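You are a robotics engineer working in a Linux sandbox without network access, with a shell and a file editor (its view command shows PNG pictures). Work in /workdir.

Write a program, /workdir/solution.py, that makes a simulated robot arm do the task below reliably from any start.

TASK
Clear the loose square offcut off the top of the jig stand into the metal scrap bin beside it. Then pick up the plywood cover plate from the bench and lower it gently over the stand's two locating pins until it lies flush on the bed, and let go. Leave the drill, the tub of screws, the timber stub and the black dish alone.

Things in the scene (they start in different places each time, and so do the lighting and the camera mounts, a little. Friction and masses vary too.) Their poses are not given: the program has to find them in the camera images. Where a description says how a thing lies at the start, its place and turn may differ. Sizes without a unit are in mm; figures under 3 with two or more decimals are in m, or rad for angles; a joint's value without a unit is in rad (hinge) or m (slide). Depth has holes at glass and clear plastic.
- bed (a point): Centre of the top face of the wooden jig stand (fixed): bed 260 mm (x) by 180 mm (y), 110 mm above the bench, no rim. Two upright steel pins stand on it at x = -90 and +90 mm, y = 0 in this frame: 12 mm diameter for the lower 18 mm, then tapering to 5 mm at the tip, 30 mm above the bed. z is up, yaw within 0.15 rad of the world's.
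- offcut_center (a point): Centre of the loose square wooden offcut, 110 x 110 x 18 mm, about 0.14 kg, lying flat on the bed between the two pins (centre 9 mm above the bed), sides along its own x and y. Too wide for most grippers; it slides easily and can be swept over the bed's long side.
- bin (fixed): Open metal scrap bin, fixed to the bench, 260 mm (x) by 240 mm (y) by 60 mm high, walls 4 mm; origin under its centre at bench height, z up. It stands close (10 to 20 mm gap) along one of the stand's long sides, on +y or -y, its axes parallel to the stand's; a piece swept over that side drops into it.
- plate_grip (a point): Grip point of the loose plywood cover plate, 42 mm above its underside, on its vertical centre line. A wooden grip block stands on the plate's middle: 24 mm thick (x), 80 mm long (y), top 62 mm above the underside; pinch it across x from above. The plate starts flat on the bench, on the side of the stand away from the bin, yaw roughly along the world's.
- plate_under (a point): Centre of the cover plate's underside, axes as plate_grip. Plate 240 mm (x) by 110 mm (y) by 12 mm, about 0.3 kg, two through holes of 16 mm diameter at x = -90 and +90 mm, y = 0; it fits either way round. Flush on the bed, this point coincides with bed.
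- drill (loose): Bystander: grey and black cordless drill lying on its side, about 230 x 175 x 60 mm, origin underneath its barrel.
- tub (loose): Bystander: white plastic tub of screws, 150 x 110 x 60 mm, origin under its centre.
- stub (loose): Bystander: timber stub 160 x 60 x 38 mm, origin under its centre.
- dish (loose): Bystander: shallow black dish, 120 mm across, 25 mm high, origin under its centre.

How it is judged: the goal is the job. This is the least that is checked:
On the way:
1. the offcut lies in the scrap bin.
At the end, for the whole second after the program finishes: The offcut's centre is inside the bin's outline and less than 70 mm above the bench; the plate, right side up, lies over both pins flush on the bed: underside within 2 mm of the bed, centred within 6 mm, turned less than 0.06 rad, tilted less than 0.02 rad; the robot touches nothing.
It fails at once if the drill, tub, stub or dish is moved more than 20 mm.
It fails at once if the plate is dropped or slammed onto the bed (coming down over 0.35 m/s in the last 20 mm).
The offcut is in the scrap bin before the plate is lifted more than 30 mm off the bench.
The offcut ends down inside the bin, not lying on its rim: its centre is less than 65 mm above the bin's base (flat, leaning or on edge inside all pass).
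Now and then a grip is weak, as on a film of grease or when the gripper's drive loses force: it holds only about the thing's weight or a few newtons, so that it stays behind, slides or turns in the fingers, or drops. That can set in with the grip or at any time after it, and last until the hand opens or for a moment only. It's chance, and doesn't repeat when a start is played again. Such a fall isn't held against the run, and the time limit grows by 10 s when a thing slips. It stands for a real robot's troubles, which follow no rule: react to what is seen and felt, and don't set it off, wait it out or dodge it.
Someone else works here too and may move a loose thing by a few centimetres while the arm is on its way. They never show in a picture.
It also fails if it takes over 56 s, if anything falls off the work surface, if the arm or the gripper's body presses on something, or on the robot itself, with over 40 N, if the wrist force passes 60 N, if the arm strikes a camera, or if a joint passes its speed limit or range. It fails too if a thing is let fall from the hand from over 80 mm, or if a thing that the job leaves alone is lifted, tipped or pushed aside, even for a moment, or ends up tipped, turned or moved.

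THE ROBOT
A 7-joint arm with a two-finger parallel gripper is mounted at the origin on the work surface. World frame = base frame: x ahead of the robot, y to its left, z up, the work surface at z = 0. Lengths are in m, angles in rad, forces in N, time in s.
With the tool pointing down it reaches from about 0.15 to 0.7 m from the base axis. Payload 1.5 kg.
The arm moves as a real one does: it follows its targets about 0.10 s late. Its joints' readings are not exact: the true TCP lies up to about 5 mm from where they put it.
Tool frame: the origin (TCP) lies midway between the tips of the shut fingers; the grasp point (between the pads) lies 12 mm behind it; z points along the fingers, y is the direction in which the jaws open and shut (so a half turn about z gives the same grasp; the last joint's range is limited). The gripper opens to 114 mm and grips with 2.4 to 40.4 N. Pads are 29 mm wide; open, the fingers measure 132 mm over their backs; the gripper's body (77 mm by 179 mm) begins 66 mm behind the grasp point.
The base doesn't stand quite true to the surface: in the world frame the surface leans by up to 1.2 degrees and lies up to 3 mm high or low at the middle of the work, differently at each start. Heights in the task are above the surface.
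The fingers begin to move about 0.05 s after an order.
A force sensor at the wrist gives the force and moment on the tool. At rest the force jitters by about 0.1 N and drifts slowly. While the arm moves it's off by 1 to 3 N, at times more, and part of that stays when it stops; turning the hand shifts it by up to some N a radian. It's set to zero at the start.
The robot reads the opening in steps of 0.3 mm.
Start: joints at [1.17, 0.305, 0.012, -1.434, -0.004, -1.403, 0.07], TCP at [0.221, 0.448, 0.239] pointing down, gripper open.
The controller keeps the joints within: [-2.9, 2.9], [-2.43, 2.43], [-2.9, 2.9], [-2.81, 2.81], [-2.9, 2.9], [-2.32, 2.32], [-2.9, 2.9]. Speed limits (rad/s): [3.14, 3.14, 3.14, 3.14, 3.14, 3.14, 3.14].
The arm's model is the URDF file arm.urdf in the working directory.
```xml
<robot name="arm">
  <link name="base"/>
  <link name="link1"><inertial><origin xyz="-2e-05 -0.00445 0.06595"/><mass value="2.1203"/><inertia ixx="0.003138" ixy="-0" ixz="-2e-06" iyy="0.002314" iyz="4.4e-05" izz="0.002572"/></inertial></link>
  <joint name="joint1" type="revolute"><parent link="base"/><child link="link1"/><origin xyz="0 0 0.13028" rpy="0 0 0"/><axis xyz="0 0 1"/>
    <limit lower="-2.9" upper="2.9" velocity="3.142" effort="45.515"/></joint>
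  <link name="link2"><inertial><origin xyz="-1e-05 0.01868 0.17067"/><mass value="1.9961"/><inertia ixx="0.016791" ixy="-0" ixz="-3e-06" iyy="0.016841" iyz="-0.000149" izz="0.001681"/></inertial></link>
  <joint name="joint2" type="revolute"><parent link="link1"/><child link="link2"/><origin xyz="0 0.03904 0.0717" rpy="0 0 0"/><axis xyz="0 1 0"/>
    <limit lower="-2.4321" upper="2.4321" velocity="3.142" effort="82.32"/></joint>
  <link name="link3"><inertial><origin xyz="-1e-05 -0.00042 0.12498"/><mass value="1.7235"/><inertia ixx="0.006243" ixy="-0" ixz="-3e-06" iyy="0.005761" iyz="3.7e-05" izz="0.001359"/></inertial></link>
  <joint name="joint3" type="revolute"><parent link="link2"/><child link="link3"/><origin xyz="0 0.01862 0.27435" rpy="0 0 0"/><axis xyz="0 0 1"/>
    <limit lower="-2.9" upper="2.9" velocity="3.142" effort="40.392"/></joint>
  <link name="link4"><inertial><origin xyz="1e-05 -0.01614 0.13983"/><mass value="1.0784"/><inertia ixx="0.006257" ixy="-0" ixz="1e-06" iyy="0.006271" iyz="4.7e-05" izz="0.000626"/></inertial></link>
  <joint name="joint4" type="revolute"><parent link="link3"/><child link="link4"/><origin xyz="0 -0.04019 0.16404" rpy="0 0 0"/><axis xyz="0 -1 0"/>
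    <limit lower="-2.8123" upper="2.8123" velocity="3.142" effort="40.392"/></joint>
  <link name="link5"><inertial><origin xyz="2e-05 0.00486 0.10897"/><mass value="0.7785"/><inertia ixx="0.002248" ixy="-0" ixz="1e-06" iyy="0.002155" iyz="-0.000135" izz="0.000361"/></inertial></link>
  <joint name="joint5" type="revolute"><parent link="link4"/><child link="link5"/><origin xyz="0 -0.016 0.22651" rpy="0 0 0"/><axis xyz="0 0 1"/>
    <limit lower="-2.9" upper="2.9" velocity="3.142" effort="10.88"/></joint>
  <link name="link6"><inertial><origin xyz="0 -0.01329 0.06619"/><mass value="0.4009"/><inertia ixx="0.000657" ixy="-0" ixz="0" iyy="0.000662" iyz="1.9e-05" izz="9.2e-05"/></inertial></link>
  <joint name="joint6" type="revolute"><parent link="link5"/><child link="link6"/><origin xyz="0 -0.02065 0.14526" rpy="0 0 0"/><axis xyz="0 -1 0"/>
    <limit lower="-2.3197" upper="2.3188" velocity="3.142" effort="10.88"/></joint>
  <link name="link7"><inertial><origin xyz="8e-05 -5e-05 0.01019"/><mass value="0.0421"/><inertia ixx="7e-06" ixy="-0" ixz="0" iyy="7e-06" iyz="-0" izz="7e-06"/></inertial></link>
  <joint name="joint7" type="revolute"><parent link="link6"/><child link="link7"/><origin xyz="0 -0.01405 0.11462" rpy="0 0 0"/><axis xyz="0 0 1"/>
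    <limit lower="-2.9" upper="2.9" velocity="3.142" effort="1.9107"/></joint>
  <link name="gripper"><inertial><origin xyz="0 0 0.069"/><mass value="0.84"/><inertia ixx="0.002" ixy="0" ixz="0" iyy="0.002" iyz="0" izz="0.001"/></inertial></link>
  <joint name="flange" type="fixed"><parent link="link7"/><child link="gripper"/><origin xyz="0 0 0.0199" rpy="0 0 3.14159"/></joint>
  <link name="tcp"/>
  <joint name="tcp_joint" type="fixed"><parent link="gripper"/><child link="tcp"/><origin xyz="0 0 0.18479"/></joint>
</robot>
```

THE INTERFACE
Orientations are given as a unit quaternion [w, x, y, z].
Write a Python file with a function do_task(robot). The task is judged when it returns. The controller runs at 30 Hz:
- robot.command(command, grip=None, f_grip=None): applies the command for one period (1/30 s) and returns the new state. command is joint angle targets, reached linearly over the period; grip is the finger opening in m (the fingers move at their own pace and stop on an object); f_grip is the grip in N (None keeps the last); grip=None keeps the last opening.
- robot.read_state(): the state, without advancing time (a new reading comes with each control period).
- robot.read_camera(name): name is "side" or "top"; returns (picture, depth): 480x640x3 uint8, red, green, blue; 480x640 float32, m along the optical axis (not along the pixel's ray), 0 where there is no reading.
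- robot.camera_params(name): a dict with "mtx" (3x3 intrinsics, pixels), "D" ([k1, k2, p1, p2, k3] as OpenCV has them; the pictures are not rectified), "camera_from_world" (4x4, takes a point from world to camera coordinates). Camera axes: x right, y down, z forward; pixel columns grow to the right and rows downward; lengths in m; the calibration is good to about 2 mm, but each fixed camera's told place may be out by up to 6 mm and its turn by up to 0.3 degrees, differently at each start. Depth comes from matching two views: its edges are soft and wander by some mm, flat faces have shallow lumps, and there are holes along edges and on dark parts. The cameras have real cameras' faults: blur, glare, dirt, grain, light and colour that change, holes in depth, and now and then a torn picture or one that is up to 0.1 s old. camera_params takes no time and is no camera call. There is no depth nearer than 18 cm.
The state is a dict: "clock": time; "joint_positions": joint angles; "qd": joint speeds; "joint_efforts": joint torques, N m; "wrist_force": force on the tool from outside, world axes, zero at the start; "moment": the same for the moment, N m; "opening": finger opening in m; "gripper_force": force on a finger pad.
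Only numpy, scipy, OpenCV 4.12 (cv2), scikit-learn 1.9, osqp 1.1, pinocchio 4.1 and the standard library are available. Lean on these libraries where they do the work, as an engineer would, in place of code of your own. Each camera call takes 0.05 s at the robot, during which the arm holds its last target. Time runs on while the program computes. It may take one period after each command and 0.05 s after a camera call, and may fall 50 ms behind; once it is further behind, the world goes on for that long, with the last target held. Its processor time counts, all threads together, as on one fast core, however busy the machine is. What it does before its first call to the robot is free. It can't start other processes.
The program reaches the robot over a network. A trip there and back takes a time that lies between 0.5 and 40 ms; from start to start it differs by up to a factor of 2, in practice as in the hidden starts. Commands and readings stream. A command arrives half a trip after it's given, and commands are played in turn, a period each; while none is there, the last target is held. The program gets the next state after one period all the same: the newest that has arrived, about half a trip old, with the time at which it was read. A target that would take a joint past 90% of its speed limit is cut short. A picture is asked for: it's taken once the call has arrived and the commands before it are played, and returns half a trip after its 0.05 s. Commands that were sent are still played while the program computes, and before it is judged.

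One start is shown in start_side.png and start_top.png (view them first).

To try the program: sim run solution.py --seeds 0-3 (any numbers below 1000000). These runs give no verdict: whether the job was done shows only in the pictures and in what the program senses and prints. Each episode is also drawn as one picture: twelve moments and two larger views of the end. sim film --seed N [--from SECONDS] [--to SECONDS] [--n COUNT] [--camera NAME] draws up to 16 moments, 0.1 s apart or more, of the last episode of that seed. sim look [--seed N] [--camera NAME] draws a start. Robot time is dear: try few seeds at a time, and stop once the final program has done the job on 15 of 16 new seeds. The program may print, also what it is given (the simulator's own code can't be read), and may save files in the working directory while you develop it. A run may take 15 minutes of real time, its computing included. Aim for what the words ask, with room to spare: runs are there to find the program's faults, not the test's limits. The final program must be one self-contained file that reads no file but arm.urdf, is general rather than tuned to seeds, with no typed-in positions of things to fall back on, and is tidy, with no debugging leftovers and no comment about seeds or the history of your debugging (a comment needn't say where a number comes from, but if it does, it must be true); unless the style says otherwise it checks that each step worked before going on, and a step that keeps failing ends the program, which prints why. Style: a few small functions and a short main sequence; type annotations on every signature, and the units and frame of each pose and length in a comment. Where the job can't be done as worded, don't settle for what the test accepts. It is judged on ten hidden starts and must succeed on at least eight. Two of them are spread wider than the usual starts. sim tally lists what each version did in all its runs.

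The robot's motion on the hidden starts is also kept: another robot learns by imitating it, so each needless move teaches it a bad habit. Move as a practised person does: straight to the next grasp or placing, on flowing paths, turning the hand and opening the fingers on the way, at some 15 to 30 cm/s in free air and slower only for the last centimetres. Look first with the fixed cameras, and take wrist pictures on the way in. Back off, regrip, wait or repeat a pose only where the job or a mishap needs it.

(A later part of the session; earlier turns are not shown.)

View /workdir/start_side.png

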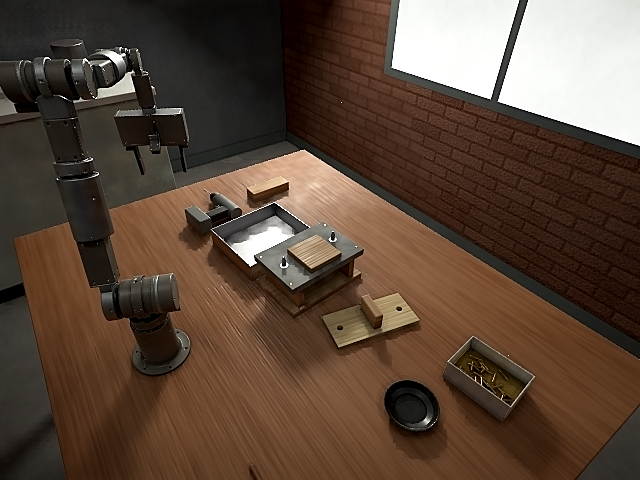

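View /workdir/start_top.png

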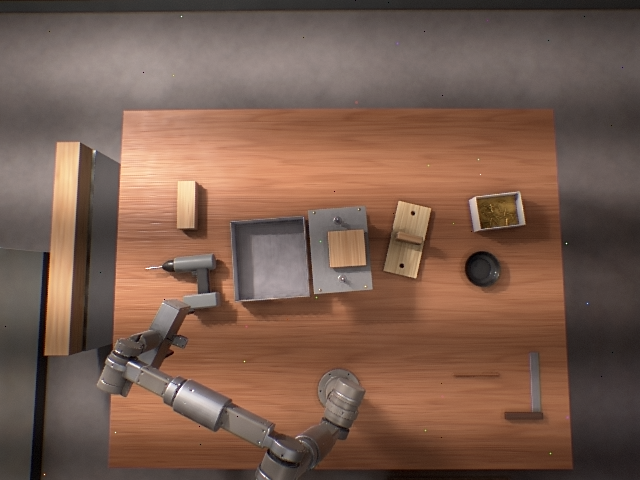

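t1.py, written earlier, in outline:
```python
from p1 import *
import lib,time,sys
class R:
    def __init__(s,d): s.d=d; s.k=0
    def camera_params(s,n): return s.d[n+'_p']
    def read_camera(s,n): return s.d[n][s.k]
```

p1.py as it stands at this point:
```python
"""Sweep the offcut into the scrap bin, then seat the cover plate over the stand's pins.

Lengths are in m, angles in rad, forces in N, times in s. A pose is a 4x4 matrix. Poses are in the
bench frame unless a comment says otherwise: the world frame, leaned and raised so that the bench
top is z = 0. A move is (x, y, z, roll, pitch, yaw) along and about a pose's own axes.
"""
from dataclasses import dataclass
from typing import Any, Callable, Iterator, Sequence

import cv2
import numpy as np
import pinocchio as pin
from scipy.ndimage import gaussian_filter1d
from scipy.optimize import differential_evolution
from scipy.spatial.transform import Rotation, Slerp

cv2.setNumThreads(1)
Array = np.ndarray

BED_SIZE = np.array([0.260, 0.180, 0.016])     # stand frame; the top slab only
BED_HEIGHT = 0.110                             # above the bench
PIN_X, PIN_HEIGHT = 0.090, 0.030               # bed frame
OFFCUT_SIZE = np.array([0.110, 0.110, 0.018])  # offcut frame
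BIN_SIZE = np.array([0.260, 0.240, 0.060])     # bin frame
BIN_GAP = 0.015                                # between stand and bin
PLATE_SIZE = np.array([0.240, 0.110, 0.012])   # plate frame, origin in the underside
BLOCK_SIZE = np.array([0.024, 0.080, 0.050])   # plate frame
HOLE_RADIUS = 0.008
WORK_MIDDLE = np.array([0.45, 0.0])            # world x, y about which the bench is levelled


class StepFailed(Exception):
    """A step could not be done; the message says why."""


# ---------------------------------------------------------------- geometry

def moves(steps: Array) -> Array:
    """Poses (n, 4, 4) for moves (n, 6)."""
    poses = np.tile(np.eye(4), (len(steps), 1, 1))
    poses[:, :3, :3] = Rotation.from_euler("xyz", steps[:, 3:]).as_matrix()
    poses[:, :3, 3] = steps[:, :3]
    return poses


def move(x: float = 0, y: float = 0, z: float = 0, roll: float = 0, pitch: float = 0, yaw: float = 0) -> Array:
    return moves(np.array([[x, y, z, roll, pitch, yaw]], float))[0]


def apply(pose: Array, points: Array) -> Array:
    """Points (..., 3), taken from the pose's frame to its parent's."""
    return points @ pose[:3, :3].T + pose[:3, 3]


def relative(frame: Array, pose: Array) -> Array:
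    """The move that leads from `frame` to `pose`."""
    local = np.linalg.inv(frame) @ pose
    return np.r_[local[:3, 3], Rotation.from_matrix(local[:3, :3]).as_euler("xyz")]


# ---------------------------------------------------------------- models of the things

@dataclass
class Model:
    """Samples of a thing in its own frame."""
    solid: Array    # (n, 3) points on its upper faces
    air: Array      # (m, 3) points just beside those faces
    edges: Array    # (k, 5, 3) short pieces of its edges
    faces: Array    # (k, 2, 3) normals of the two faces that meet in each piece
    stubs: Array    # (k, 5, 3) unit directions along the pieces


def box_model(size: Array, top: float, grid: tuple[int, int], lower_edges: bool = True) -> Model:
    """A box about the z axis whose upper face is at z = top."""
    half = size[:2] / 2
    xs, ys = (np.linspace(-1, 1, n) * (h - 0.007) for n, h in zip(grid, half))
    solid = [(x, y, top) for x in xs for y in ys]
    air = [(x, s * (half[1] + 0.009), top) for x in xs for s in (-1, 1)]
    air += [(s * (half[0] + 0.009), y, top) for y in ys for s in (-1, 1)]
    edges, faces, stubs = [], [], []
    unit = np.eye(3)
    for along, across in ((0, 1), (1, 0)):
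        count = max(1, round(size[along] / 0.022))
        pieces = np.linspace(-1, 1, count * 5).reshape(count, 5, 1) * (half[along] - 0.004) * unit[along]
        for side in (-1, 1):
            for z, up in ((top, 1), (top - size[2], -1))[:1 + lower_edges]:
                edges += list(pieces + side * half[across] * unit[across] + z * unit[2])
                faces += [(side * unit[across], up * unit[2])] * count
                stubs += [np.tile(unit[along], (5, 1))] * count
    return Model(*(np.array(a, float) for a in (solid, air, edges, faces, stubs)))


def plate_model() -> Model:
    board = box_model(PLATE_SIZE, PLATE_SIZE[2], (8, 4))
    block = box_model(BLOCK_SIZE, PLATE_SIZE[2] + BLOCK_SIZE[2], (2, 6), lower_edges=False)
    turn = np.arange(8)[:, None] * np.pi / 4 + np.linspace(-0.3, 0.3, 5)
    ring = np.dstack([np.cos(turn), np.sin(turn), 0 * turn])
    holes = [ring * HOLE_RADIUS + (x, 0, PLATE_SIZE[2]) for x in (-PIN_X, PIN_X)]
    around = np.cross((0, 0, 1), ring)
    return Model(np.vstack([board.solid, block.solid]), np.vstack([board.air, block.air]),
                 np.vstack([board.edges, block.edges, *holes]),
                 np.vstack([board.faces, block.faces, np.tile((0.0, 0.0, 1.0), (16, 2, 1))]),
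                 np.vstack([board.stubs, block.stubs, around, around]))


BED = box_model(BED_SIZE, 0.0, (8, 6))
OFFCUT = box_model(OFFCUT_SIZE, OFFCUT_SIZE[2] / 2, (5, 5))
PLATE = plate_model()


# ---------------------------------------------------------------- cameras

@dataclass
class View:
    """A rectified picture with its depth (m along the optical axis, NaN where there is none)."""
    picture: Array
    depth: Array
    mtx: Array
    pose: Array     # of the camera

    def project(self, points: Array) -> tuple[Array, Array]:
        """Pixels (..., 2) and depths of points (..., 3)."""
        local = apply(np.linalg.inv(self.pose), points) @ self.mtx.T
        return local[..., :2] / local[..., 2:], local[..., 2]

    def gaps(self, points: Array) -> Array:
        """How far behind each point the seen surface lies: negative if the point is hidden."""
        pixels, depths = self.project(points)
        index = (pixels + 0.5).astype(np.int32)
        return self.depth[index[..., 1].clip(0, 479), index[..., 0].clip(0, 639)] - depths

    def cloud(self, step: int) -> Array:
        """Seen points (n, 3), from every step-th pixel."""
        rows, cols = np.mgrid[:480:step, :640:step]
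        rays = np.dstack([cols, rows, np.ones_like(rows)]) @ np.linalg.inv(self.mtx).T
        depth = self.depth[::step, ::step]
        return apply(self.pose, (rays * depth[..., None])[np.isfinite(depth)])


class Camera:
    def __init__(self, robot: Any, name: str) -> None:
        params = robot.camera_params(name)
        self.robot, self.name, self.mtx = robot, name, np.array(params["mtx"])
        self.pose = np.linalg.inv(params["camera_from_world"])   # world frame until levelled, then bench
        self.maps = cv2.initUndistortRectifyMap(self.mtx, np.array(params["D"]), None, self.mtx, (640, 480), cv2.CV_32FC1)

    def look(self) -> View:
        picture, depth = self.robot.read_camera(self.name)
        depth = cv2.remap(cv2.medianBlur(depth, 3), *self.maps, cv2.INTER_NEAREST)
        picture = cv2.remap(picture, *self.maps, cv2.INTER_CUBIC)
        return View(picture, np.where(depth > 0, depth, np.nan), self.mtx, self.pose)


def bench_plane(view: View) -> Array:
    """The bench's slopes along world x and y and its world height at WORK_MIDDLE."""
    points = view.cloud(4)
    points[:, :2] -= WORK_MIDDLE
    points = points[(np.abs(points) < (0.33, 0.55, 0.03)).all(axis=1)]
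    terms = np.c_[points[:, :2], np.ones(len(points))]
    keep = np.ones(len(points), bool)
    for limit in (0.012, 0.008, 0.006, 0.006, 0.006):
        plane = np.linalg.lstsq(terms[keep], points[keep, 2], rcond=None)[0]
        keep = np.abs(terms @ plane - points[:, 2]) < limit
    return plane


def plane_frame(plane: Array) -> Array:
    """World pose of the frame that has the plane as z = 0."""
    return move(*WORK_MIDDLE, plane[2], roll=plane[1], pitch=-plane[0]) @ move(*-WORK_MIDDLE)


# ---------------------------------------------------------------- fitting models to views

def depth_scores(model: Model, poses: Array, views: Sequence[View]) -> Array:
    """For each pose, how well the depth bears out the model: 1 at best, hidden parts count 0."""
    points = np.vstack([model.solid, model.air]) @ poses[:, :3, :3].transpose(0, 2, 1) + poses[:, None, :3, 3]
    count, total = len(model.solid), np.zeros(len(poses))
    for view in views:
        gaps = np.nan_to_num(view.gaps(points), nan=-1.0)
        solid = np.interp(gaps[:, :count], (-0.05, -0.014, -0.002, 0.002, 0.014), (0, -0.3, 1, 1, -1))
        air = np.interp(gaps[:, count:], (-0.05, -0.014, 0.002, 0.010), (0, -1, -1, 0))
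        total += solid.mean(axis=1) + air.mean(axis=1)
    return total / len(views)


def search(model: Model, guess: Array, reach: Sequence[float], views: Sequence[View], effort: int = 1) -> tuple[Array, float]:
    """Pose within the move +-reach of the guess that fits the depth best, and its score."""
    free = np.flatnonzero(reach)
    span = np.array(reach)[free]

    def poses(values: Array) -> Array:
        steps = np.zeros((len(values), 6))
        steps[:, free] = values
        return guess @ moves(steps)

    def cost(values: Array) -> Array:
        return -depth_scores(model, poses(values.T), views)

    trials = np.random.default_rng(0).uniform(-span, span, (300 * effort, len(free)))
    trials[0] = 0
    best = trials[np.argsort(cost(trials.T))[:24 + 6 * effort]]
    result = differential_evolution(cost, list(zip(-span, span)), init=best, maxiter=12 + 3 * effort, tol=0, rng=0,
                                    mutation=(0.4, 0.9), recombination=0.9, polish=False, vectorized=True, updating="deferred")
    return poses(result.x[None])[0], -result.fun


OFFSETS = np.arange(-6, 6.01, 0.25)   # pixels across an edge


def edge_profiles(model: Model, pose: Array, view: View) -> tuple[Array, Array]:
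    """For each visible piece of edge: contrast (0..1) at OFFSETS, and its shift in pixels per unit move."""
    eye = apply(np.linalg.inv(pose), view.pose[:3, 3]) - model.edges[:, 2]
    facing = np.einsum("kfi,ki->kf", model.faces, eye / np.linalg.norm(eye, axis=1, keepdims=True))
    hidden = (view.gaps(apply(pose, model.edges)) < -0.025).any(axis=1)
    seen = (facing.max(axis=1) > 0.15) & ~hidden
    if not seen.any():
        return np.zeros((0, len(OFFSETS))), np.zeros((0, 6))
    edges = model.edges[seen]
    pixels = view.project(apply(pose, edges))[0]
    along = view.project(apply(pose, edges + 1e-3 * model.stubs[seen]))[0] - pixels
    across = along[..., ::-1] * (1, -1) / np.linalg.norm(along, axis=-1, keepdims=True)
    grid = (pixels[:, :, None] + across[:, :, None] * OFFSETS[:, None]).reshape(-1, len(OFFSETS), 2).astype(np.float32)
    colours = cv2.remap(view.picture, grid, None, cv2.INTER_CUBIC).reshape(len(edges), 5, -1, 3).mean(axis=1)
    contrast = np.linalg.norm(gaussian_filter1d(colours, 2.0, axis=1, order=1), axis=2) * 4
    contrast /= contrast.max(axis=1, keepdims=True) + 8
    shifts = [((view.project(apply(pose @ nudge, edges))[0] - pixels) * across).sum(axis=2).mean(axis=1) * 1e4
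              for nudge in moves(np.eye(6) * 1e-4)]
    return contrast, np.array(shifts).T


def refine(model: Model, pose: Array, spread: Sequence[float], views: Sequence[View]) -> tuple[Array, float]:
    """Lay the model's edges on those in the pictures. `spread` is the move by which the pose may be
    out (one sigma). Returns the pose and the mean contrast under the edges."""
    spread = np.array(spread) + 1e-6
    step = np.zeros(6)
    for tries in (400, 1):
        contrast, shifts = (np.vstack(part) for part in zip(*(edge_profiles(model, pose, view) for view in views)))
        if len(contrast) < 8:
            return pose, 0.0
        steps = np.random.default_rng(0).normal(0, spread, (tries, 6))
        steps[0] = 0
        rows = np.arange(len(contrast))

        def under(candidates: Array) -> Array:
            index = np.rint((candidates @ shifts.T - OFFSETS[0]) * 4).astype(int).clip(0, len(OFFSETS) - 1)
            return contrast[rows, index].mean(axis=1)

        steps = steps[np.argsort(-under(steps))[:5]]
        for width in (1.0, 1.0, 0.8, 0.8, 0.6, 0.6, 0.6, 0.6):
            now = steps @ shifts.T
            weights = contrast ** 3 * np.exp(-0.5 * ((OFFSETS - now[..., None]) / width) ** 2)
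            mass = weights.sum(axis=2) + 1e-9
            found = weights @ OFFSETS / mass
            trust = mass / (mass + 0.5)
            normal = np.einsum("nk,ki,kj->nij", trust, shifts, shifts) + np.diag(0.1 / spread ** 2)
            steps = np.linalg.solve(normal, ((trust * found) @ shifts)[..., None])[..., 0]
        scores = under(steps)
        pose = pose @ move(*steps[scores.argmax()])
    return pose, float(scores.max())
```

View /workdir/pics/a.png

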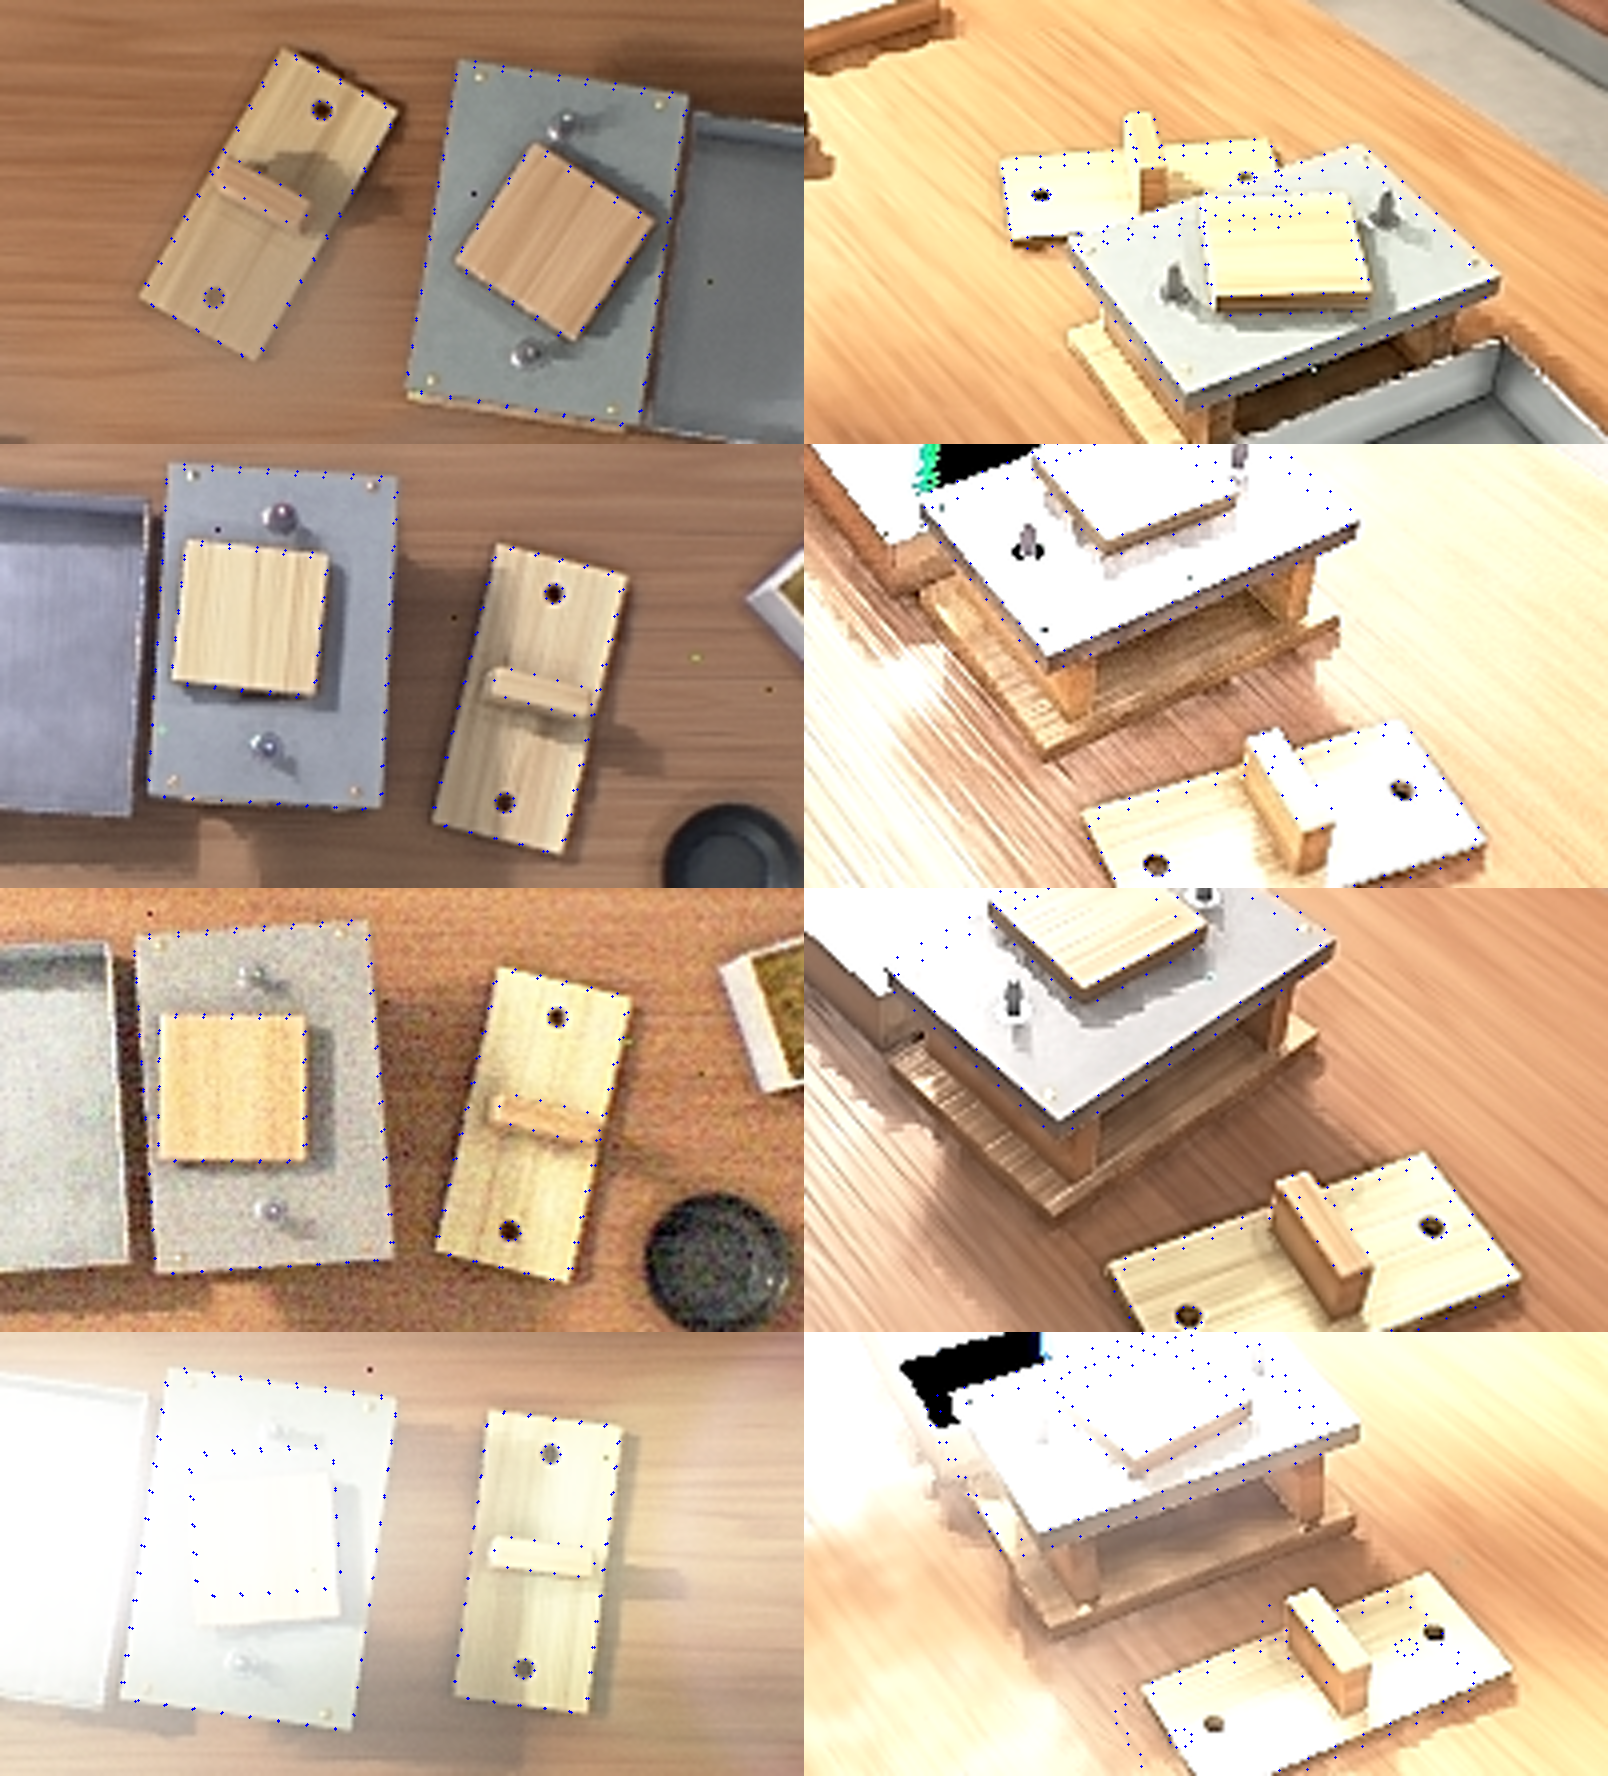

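```bash
cd /workdir; python - <<'E'
s=open('p1.py').read()
s=s.replace("(h - 0.007)","(h - 0.005)").replace("+ 0.009)","+ 0.004)")
s=s.replace("BED = box_model(BED_SIZE, 0.0, (8, 6))","BED = box_model(BED_SIZE, 0.0, (12, 8))")
s=s.replace("solid = [(x, y, top) for x in xs for y in ys]","solid = [(x, y, top) for x in xs for y in ys if x in xs[[0, -1]] or y in ys[[0, -1]]]")
s=s.replace("(5, 5))","(6, 6))").replace("(8, 4)","(10, 5)")
open('p1.py','w').write(s)
E
cat > t2.py <<'E'
from t1 import *
import p1
for th in (.014,.016,.018,.020):
  B=box_model(np.array([.26,.18,th]),0,(12,8)); out=[];co=[]
  for i in range(12):
    r=R(lib.load(i)); cams=[Camera(r,n) for n in('top','side')]
    pl=[bench_plane(c.look()) for c in cams]
    for c,p in zip(cams,pl): c.pose=np.linalg.inv(plane_frame(p))@c.pose
    for r.k in range(3):
        vs=[c.look() for c in cams]
        P=vs[0].cloud(2); P=P[(abs(P-(.5,0,.12))<(.3,.3,.022)).all(1)]; c=np.median(P,0)
        b,s=search(B,move(c[0],c[1],BED_HEIGHT),(.04,.04,0,0,0,.3),vs[:1],2)
        bt,e1=refine(B,b,(.003,.003,0,0,0,.02),vs[:1])
        b2,s2=search(B,bt,(.025,.025,0,0,0,0),vs[1:])
        bs,e2=refine(B,b2,(.003,.003,0,0,0,.005),vs[1:])
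        vs[1].pose=bt@np.linalg.inv(bs)@vs[1].pose
        o,so=search(OFFCUT,bt@move(z=.009),(.04,.07,0,0,0,.8),vs); o2,eo=refine(OFFCUT,o,(.003,.003,0,0,0,.04),vs[:1]); o3,_=refine(OFFCUT,o2,(.002,.002,0,0,0,.01),vs[1:])
        p,sp=max([search(PLATE,bt@move(0,sg*.25,-.11),(.15,.11,0,0,0,.9),vs[:1],4) for sg in(1,-1)],key=lambda a:a[1])
        pt,ep=refine(PLATE,p,(.003,.003,0,0,0,.03),vs[:1]);ps,ep2=refine(PLATE,pt,(.003,.003,0,0,0,.03),vs[1:])
        k=[0,1,5];F=lambda a,b:relative(a,b)[k]*1e3
        out.append(np.r_[e2*100,F(pt,ps),F(o2,o3)]);co.append(np.r_[F(b,bt),F(b2,bs),F(o,o2),F(p,pt)])
  print(th,np.mean(out,0),np.std(out,0)); 
print(np.mean(co,0),np.std(co,0),np.abs(co).max(0),sep='\n')
E
OMP_NUM_THREADS=1 python t2.py
```

```text
0.014 [53.9 -0.9  1.1  1.5 -1.   0.1  2.5] [3.9 1.1 1.1 4.5 0.9 0.7 3.9]
0.016 [58.4 -0.9  1.   1.4 -1.1  0.   2.3] [4.  1.  1.1 4.2 0.9 0.6 3.7]
0.018 [62.  -1.   0.7  1.4 -1.2 -0.3  2.2] [4.7 1.  1.  4.2 0.9 0.5 3.4]
0.02 [62.2 -1.1  0.3  1.4 -1.4 -0.7  2.2] [5.  1.  1.  4.5 1.  0.5 3.3]
[-2.3  1.8 -3.8 -0.1  0.6  0.7  1.7  0.8  5.   0.5  1.2  7. ]
[ 4.9  4.8 42.   2.   1.4  3.5  1.9  1.4 41.9  2.7  2.3 18.8]
[ 10.8   8.8 112.5   3.8   4.9   6.8   5.2   5.1  93.3   7.5   6.3  44. ]
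```

```bash
cd /workdir; python - <<'E'
s=open('p1.py').read()
s=s.replace("0.180, 0.016]","0.180, 0.018]")
s=s.replace('''        """Seen points (n, 3), from every step-th pixel."""''','''        """Seen points (rows, columns, 3) at every step-th pixel, NaN where there is no depth."""''')
s=s.replace('''        depth = self.depth[::step, ::step]
        return apply(self.pose, (rays * depth[..., None])[np.isfinite(depth)])''','''        return apply(self.pose, rays * self.depth[::step, ::step, None])''')
s=s.replace("points = view.cloud(4)\n","points = view.cloud(4).reshape(-1, 3)\n")
open('p1.py','w').write(s)
E
cat > p2.py <<'E'


# ---------------------------------------------------------------- finding the things

FLAT_SPREAD = (0.003, 0.003, 0, 0, 0, 0.03)   # move by which a depth fit of a lying thing may be out


@dataclass
class Scene:
    cameras: list[Camera]   # top, side
    bench: Array            # world pose of the bench frame
    bed: Array              # pose of the bed's centre
    bin_side: int           # +1 or -1: sign of the bin's y in the bed frame

    def look(self) -> list[View]:
        return [camera.look() for camera in self.cameras]


def find_bed(top: View) -> Array:
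    """Pose of the bed: the largest patch at its height."""
    points = top.cloud(2)
    high = (np.abs(points - (*WORK_MIDDLE, BED_HEIGHT)) < (0.45, 0.5, 0.04)).all(axis=2).astype(np.uint8)
    count, labels, stats, _ = cv2.connectedComponentsWithStats(cv2.morphologyEx(high, cv2.MORPH_OPEN, np.ones((3, 3))))
    if count < 2:
        raise StepFailed("the stand is not to be seen")
    patch = points[labels == 1 + stats[1:, cv2.CC_STAT_AREA].argmax()]
    centre, _, degrees = cv2.minAreaRect(patch[:, :2].astype(np.float32))
    guess = move(*centre, BED_HEIGHT, yaw=np.radians((degrees + 45) % 90 - 45))
    bed, contrast = refine(BED, guess, FLAT_SPREAD, [top])
    if contrast < 0.4:
        raise StepFailed("the stand's edges are not clear")
    return bed


def find_bin_side(bed: Array, top: View) -> int:
    """The side of the stand on which a bin's far wall and end walls show."""
    points = apply(np.linalg.inv(bed), top.cloud(2).reshape(-1, 3))
    walls = points[np.abs(points[:, 2] + BED_HEIGHT - 0.045) < 0.022]
    middle = BED_SIZE[1] / 2 + BIN_GAP + BIN_SIZE[1] / 2
    support = {}
    for side in (1, -1):
        outside = (np.abs(walls[:, :2] - (0, side * middle)) - BIN_SIZE[:2] / 2).max(axis=1)
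        rim = walls[(np.abs(outside) < 0.03) & (side * walls[:, 1] > BED_SIZE[1] / 2 + 0.03)]
        support[side] = len(np.unique(np.rint(rim[:, :2] / 0.03), axis=0))
    return max(support, key=support.get)


def survey(robot: Any) -> tuple[Scene, list[View]]:
    """Find the bench and the stand, and correct both cameras' poses so that they agree on them."""
    cameras = [Camera(robot, name) for name in ("top", "side")]
    views = top, side = [camera.look() for camera in cameras]
    planes = [bench_plane(view) for view in views]
    for view, plane in zip(views, planes):
        view.pose = np.linalg.inv(plane_frame(plane)) @ view.pose
    bed = find_bed(top)
    from_side = search(BED, bed, (0.025, 0.025, 0, 0, 0, 0), [side])[0]
    from_side = refine(BED, from_side, (0.003, 0.003, 0, 0, 0, 0.005), [side])[0]
    agreed = bed @ move(*relative(bed, from_side) / 2)
    for camera, view, seen in zip(cameras, views, (bed, from_side)):
        camera.pose = view.pose = agreed @ np.linalg.inv(seen) @ view.pose
    # The bench's height is known better beforehand than the cameras' own, so they get little say in it.
    bench = plane_frame(np.mean(planes, axis=0) * (1, 1, 0.35))
    return Scene(cameras, bench, agreed, find_bin_side(agreed, top)), views


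def offcut_on_bed(scene: Scene, views: Sequence[View]) -> Array | None:
    """Pose of the offcut's centre, if it lies on the bed."""
    pose, score = search(OFFCUT, scene.bed @ move(z=OFFCUT_SIZE[2] / 2), (0.06, 0.10, 0, 0, 0, np.pi / 4), views, 2)
    log("offcut on bed", score, relative(scene.bed, pose))
    return refine(OFFCUT, pose, FLAT_SPREAD, views)[0] if score > 0.15 else None


def offcut_in_bin(scene: Scene, views: Sequence[View]) -> bool:
    """Whether something of the offcut's size shows inside the bin, with its middle below the rim."""
    floor = scene.bed @ move(y=scene.bin_side * (BED_SIZE[1] / 2 + BIN_GAP + BIN_SIZE[1] / 2), z=-BED_HEIGHT)
    points = apply(np.linalg.inv(floor), np.vstack([view.cloud(2).reshape(-1, 3) for view in views]))
    inside = (np.abs(points[:, :2]) < BIN_SIZE[:2] / 2 - 0.025).all(axis=1)
    points = points[inside & (points[:, 2] > 0.014) & (points[:, 2] < 0.13)]
    log("in bin", len(points), np.percentile(points[:, 2], (10, 50, 90)) if len(points) else 0)
    return len(points) > 60 and np.median(points[:, 2]) < BIN_SIZE[2] + OFFCUT_SIZE[2] / 2


def plate_on_bench(guess: Array, reach: Sequence[float], views: Sequence[View], effort: int) -> Array | None:
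    """Pose of the plate's underside, if it lies flat within the move +-reach of the guess."""
    pose, score = search(PLATE, guess, reach, views, effort)
    pose, contrast = refine(PLATE, pose, FLAT_SPREAD, views)
    log("plate on bench", score, contrast, relative(guess, pose))
    return pose if score > 0.05 and contrast > 0.5 else None


def plate_near(guess: Array, reach: Sequence[float], views: Sequence[View], effort: int) -> Array | None:
    """Pose of the plate's underside, at any tilt within the move +-reach of the guess."""
    pose, score = search(PLATE, guess, reach, views, effort)
    pose, contrast = refine(PLATE, pose, (0.003, 0.003, 0.002, 0.02, 0.015, 0.02), views)
    log("plate near", score, contrast, relative(guess, pose))
    return pose if score > 0.05 and contrast > 0.5 else None


# ---------------------------------------------------------------- the arm

PERIOD = 1 / 30
FAST, SLOW, CREEP = 0.28, 0.10, 0.022    # m/s
TURN_RATE = 1.3                          # rad/s
JOINT_LIMITS = np.array([2.9, 2.43, 2.9, 2.81, 2.9, 2.32, 2.9]) - 0.05
DOWN = np.array([[0, 1, 0, 0], [1, 0, 0, 0], [0, 0, -1, 0], [0, 0, 0, 1]], float)   # tool down, jaws along x


def glide(start: Array, legs: Sequence[tuple[Array, float]]) -> list[Array]:
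    """Poses, one per period, along straight legs (end pose, speed in m/s), with the corners rounded."""
    poses, times = [start], [0.0]
    for pose, speed in legs:
        step = np.linalg.inv(poses[-1]) @ pose
        turn = Rotation.from_matrix(step[:3, :3]).magnitude()
        times.append(times[-1] + max(np.linalg.norm(step[:3, 3]) / speed, turn / TURN_RATE, 1e-3))
        poses.append(pose)
    local = np.linalg.inv(start) @ np.array(poses)
    knots = np.c_[local[:, :3, 3], Rotation.from_matrix(local[:, :3, :3]).as_rotvec()]
    window = np.hanning(13)[1:-1]
    ticks = np.arange(2 - len(window), np.ceil(times[-1] / PERIOD) + len(window)) * PERIOD
    track = np.array([np.convolve(np.interp(ticks, times, column), window / window.sum(), "valid") for column in knots.T]).T
    return [start @ pin.SE3(pin.exp3(point[3:]), point[:3]).homogeneous for point in track]


class Arm:
    """Drives the TCP; its poses are in the bench frame."""

    def __init__(self, robot: Any, model: pin.Model, bench: Array) -> None:
        self.robot, self.model, self.bench = robot, model, bench
        self.data, self.tcp = model.createData(), model.getFrameId("tcp")
        self.state = robot.read_state()
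        self.joints = np.array(self.state["joint_positions"])   # last joint targets
        self.target = self.pose()                               # last TCP target
        self.rest_force = np.zeros(3)

    def forward(self, joints: Array) -> Array:
        pin.framesForwardKinematics(self.model, self.data, joints)
        return np.linalg.inv(self.bench) @ self.data.oMf[self.tcp].homogeneous

    def pose(self) -> Array:
        """The TCP's pose as the joints read."""
        return self.forward(np.array(self.state["joint_positions"]))

    def solve(self, pose: Array, joints: Array, rounds: int = 3) -> Array:
        """Joints near the given ones that put the TCP at the pose, with the elbow kept upright."""
        for _ in range(rounds):
            error = pin.log6(pin.SE3(np.linalg.inv(self.forward(joints)) @ pose)).vector
            jacobian = pin.computeFrameJacobian(self.model, self.data, joints, self.tcp)
            upright = -0.03 * joints * (0, 0, 1, 0, 0, 0, 0)
            step = upright + jacobian.T @ np.linalg.solve(jacobian @ jacobian.T + 1e-4 * np.eye(6), error - jacobian @ upright)
            joints = np.clip(joints + step * min(1, 0.3 / np.abs(step).max()), -JOINT_LIMITS, JOINT_LIMITS)
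        return joints

    def hand_turn(self, frame: Array) -> Array:
        """The tool's turn in `frame` for jaws along its x: the nearer half turn, unless the wrist would run out."""
        turn = DOWN if self.target[:3, 1] @ frame[:3, 0] > 0 else move(yaw=np.pi) @ DOWN
        joints = self.joints
        for pose in glide(self.target, [(frame @ turn, 3 * FAST)])[::3]:
            joints = self.solve(pose, joints, 2)
        return turn if abs(joints[6]) < JOINT_LIMITS[6] - 0.15 else move(yaw=np.pi) @ turn

    def force(self) -> Array:
        """Force on the tool since the last tare, in world axes."""
        return np.array(self.state["wrist_force"]) - self.rest_force

    def tare(self) -> None:
        self.rest_force = np.array(self.state["wrist_force"])

    def step(self, pose: Array, opening: float | None = None) -> None:
        change = self.solve(pose, self.joints) - self.joints
        self.joints = self.joints + change / max(1, np.abs(change).max() / (2.5 * PERIOD))
        self.target = pose
        self.state = self.robot.command(self.joints, grip=opening, f_grip=GRIP_FORCE)

    def hold(self, periods: int, opening: float | None = None) -> None:
        for _ in range(periods):
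            self.step(self.target, opening)

    def go(self, legs: Sequence[tuple[Array, float]], opening: float | None = None, limit: float = 15.0,
           holding: bool = False) -> bool:
        """Glide along the legs. Stops short and returns False on a force over `limit` or, if
        `holding`, when the fingers lose the grip block."""
        for pose in glide(self.target, legs):
            self.step(pose, opening)
            if np.linalg.norm(self.force()) > limit or (holding and not self.has_block()):
                log("stopped", self.force(), self.state["opening"])
                self.step(self.pose())
                return False
        return True

    def has_block(self) -> bool:
        return abs(self.state["opening"] - BLOCK_SIZE[0]) < 0.005

    def close(self) -> bool:
        """Shut the fingers; True if they hold the grip block."""
        for _ in range(45):
            before = self.state["opening"]
            self.hold(1, 0.0)
            if self.state["gripper_force"] > 1.5 and abs(self.state["opening"] - before) < 5e-4:
                break
        self.hold(2)
        return self.has_block()

    def release(self) -> None:
        for _ in range(20):
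            self.hold(1, GRASP_OPENING)
            if self.state["opening"] > BLOCK_SIZE[0] + 0.012:
                break


# ---------------------------------------------------------------- the steps

GRIP_FORCE = 38.0
SWEEP_OPENING, GRASP_OPENING = 0.060, 0.070
SWEEP_HEIGHT = 0.009      # fingertips above the bed while they push
SWEEP_STANDOFF = 0.035    # TCP behind the offcut at the start of the push
CLEAR_HEIGHT = 0.050      # fingertips above the bed while they cross it
GRASP_HEIGHT = 0.030      # TCP above the plate's underside
LOOK_HEIGHT = 0.095       # TCP above the plate's underside for the last look before the grasp
HOVER_HEIGHT = 0.050      # plate's underside above the bed for the last look before seating
TRIES = 4


def log(*a):
    print(*[np.round(x, 4) if not isinstance(x, str) else x for x in a])


def sweep_start(scene: Scene, offcut: Array) -> Array:
    """Pose on the bed's plane just behind the offcut, with the bed's axes."""
    x, y, _, _, _, yaw = relative(scene.bed, offcut)
    half_width = OFFCUT_SIZE[0] / 2 * (abs(np.cos(yaw)) + abs(np.sin(yaw)))
    return scene.bed @ move(np.clip(x, -0.03, 0.03), y - scene.bin_side * (half_width + SWEEP_STANDOFF))


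def sweep(arm: Arm, scene: Scene, offcut: Array, turn: Array, height: float) -> None:
    """Push the offcut over the bed's edge with both fingertips, `height` above the bed."""
    above = move(z=CLEAR_HEIGHT) @ turn
    arm.go([(sweep_start(scene, offcut) @ above, FAST)], SWEEP_OPENING)
    seen = offcut_on_bed(scene, scene.look())
    start = sweep_start(scene, offcut if seen is None else seen)
    edge = scene.bed @ move(y=scene.bin_side * BED_SIZE[1] / 2)
    low = move(z=height) @ turn
    arm.tare()
    arm.go([(start @ move(z=0.035) @ turn, FAST / 2), (start @ low, SLOW), (edge @ low, 0.2), (edge @ above, FAST)])


def do_task(robot: Any) -> None:
    model = pin.buildModelFromUrdf("arm.urdf")
    scene, views = survey(robot)
    arm = Arm(robot, model, scene.bench)
    offcut = offcut_on_bed(scene, views)
    plate = plate_on_bench(scene.bed @ move(0, -scene.bin_side * 0.25, -BED_HEIGHT), (0.15, 0.11, 0, 0, 0, 0.9), views[:1], 5)
    turn = arm.hand_turn(plate @ move(z=0.1))
    log("t", robot.read_state()["clock"])
    sweep(arm, scene, offcut, turn, SWEEP_HEIGHT)
    arm.go([(plate @ move(z=BED_HEIGHT + CLEAR_HEIGHT) @ turn, FAST), (plate @ move(z=LOOK_HEIGHT) @ turn, FAST)], GRASP_OPENING)
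    views = scene.look()
    offcut_on_bed(scene, views); offcut_in_bin(scene, views)
    plate = plate_on_bench(plate, (0.06, 0.06, 0, 0, 0, 0.4), views, 2)
    arm.go([(plate @ move(z=0.075) @ turn, FAST/2), (plate @ move(z=GRASP_HEIGHT) @ turn, SLOW)])
    log(arm.close(), arm.state["opening"])
    held = np.linalg.inv(arm.target) @ plate
    hand = np.linalg.inv(held)
    hover = scene.bed @ move(z=HOVER_HEIGHT)
    arm.go([(plate @ move(z=BED_HEIGHT + HOVER_HEIGHT) @ hand, 0.22), (hover @ hand, 0.22)], holding=True)
    arm.hold(3)
    views = scene.look()
    seen = plate_near(arm.target @ held, (0.015, 0.015, 0.02, 0.2, 0.05, 0.05), views, 2)
    log('meas', relative(arm.target, arm.pose()))
    hand = np.linalg.inv(seen) @ arm.target
    arm.tare()
    arm.go([(scene.bed @ move(z=0.037) @ hand, 0.05), (scene.bed @ move(z=-0.008) @ hand, CREEP)], limit=6)
    arm.hold(4)
    log('seat', relative(scene.bed, arm.pose() @ np.linalg.inv(hand)), arm.force())
    arm.release()
    arm.go([(move(z=0.09) @ arm.target, 0.2)])
    plate_near(scene.bed, (0.015, 0.015, 0.02, 0.2, 0.15, 0.05), scene.look(), 2)
E
cat p1.py p2.py > solution.py
cat > dev.py <<'E'
import numpy as np, pickle, time, sys, types, traceback
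sol=types.ModuleType('sol'); sys.modules['sol']=sol
exec(compile(open('solution.py').read(),'solution.py','exec'),sol.__dict__)
np.set_printoptions(suppress=True,linewidth=200)
class Rec:
    def __init__(s,r): s.r=r; s.d={'pics':[],'steps':[]}
    def read_state(s): return s.r.read_state()
    def camera_params(s,n): s.d[n+'_p']=p=s.r.camera_params(n); return p
    def read_camera(s,n):
        a=s.r.read_camera(n); s.d['pics'].append((n,len(s.d['steps']),a)); return a
    def command(s,q,grip=None,f_grip=None):
        st=s.r.command(q,grip=grip,f_grip=f_grip); s.d['steps'].append((np.array(q),grip,st)); return st
def do_task(robot):
    r=Rec(robot)
    try: sol.do_task(r)
    except Exception: print(traceback.format_exc())
    finally:
        print('end',robot.read_state()['clock']); f=f'data/r{time.time_ns()//10**6%10**8}.pkl'; print(f); pickle.dump(r.d,open(f,'wb'))
E
cat > t3.py <<'E'
from t1 import R,lib,np,time
import solution as S
S.log=lambda *a:None
for i in range(12):
  r=R(lib.load(i)); o=[]
  for r.k in range(3):
    t=time.process_time();sc,v=S.survey(r); o+=[S.relative(np.eye(4),sc.bed)[[0,1,5]]*1e3,sc.bin_side,round(time.process_time()-t,2)]
  print(i,*o)
E
python t3.py
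```

```text
0 [ 573.4  -61.8 -146.2] -1 0.05 [ 573.3  -61.8 -146.1] -1 0.09 [ 573.4  -61.8 -146.3] -1 0.09
1 [555.7  29.1 135.6] -1 0.1 [555.7  29.1 135.7] -1 0.09 [555.7  29.1 135.6] -1 0.09
2 [ 560.8   72.4 -122.4] -1 0.09 [ 560.9   72.6 -123.1] -1 0.08 [ 560.8   72.4 -123. ] -1 0.08
3 [ 614.5   -6.1 -127.6] -1 0.09 [ 614.6   -5.9 -126.6] -1 0.08 [ 614.5   -6.  -126.9] -1 0.08
4 [522.2 -60.1 -63.6] 1 0.09 [522.2 -60.1 -63.7] 1 0.08 [522.2 -60.1 -63.6] 1 0.08
5 [582.1  28.2  24.2] -1 0.09 [582.2  28.2  23.9] -1 0.08 [582.2  28.3  24.3] -1 0.09
6 [483.  -77.6  84. ] 1 0.09 [483.  -77.6  84.1] 1 0.08 [483.1 -77.6  84.2] 1 0.08
7 [496.2  80.8 -35.7] 1 0.1 [496.3  80.7 -36.1] 1 0.08 [496.2  80.8 -35.8] 1 0.08
8 [591.2 122.8  85.5] 1 0.1 [591.3 122.9  85.5] 1 0.08 [591.2 122.9  85.4] 1 0.08
9 [472.  -23.5 -79.1] -1 0.1 [472.  -23.6 -79.1] -1 0.08 [472.  -23.6 -79.2] -1 0.07
10 [ 611.3   64.8 -105. ] -1 0.1 [ 611.2   64.7 -104.6] -1 0.08 [ 611.3   64.7 -104.8] -1 0.08
11 [ 451.5   96.4 -137.8] 1 0.08 [ 451.8   96.6 -139. ] 1 0.08 [ 451.6   96.5 -137.5] 1 0.08
```

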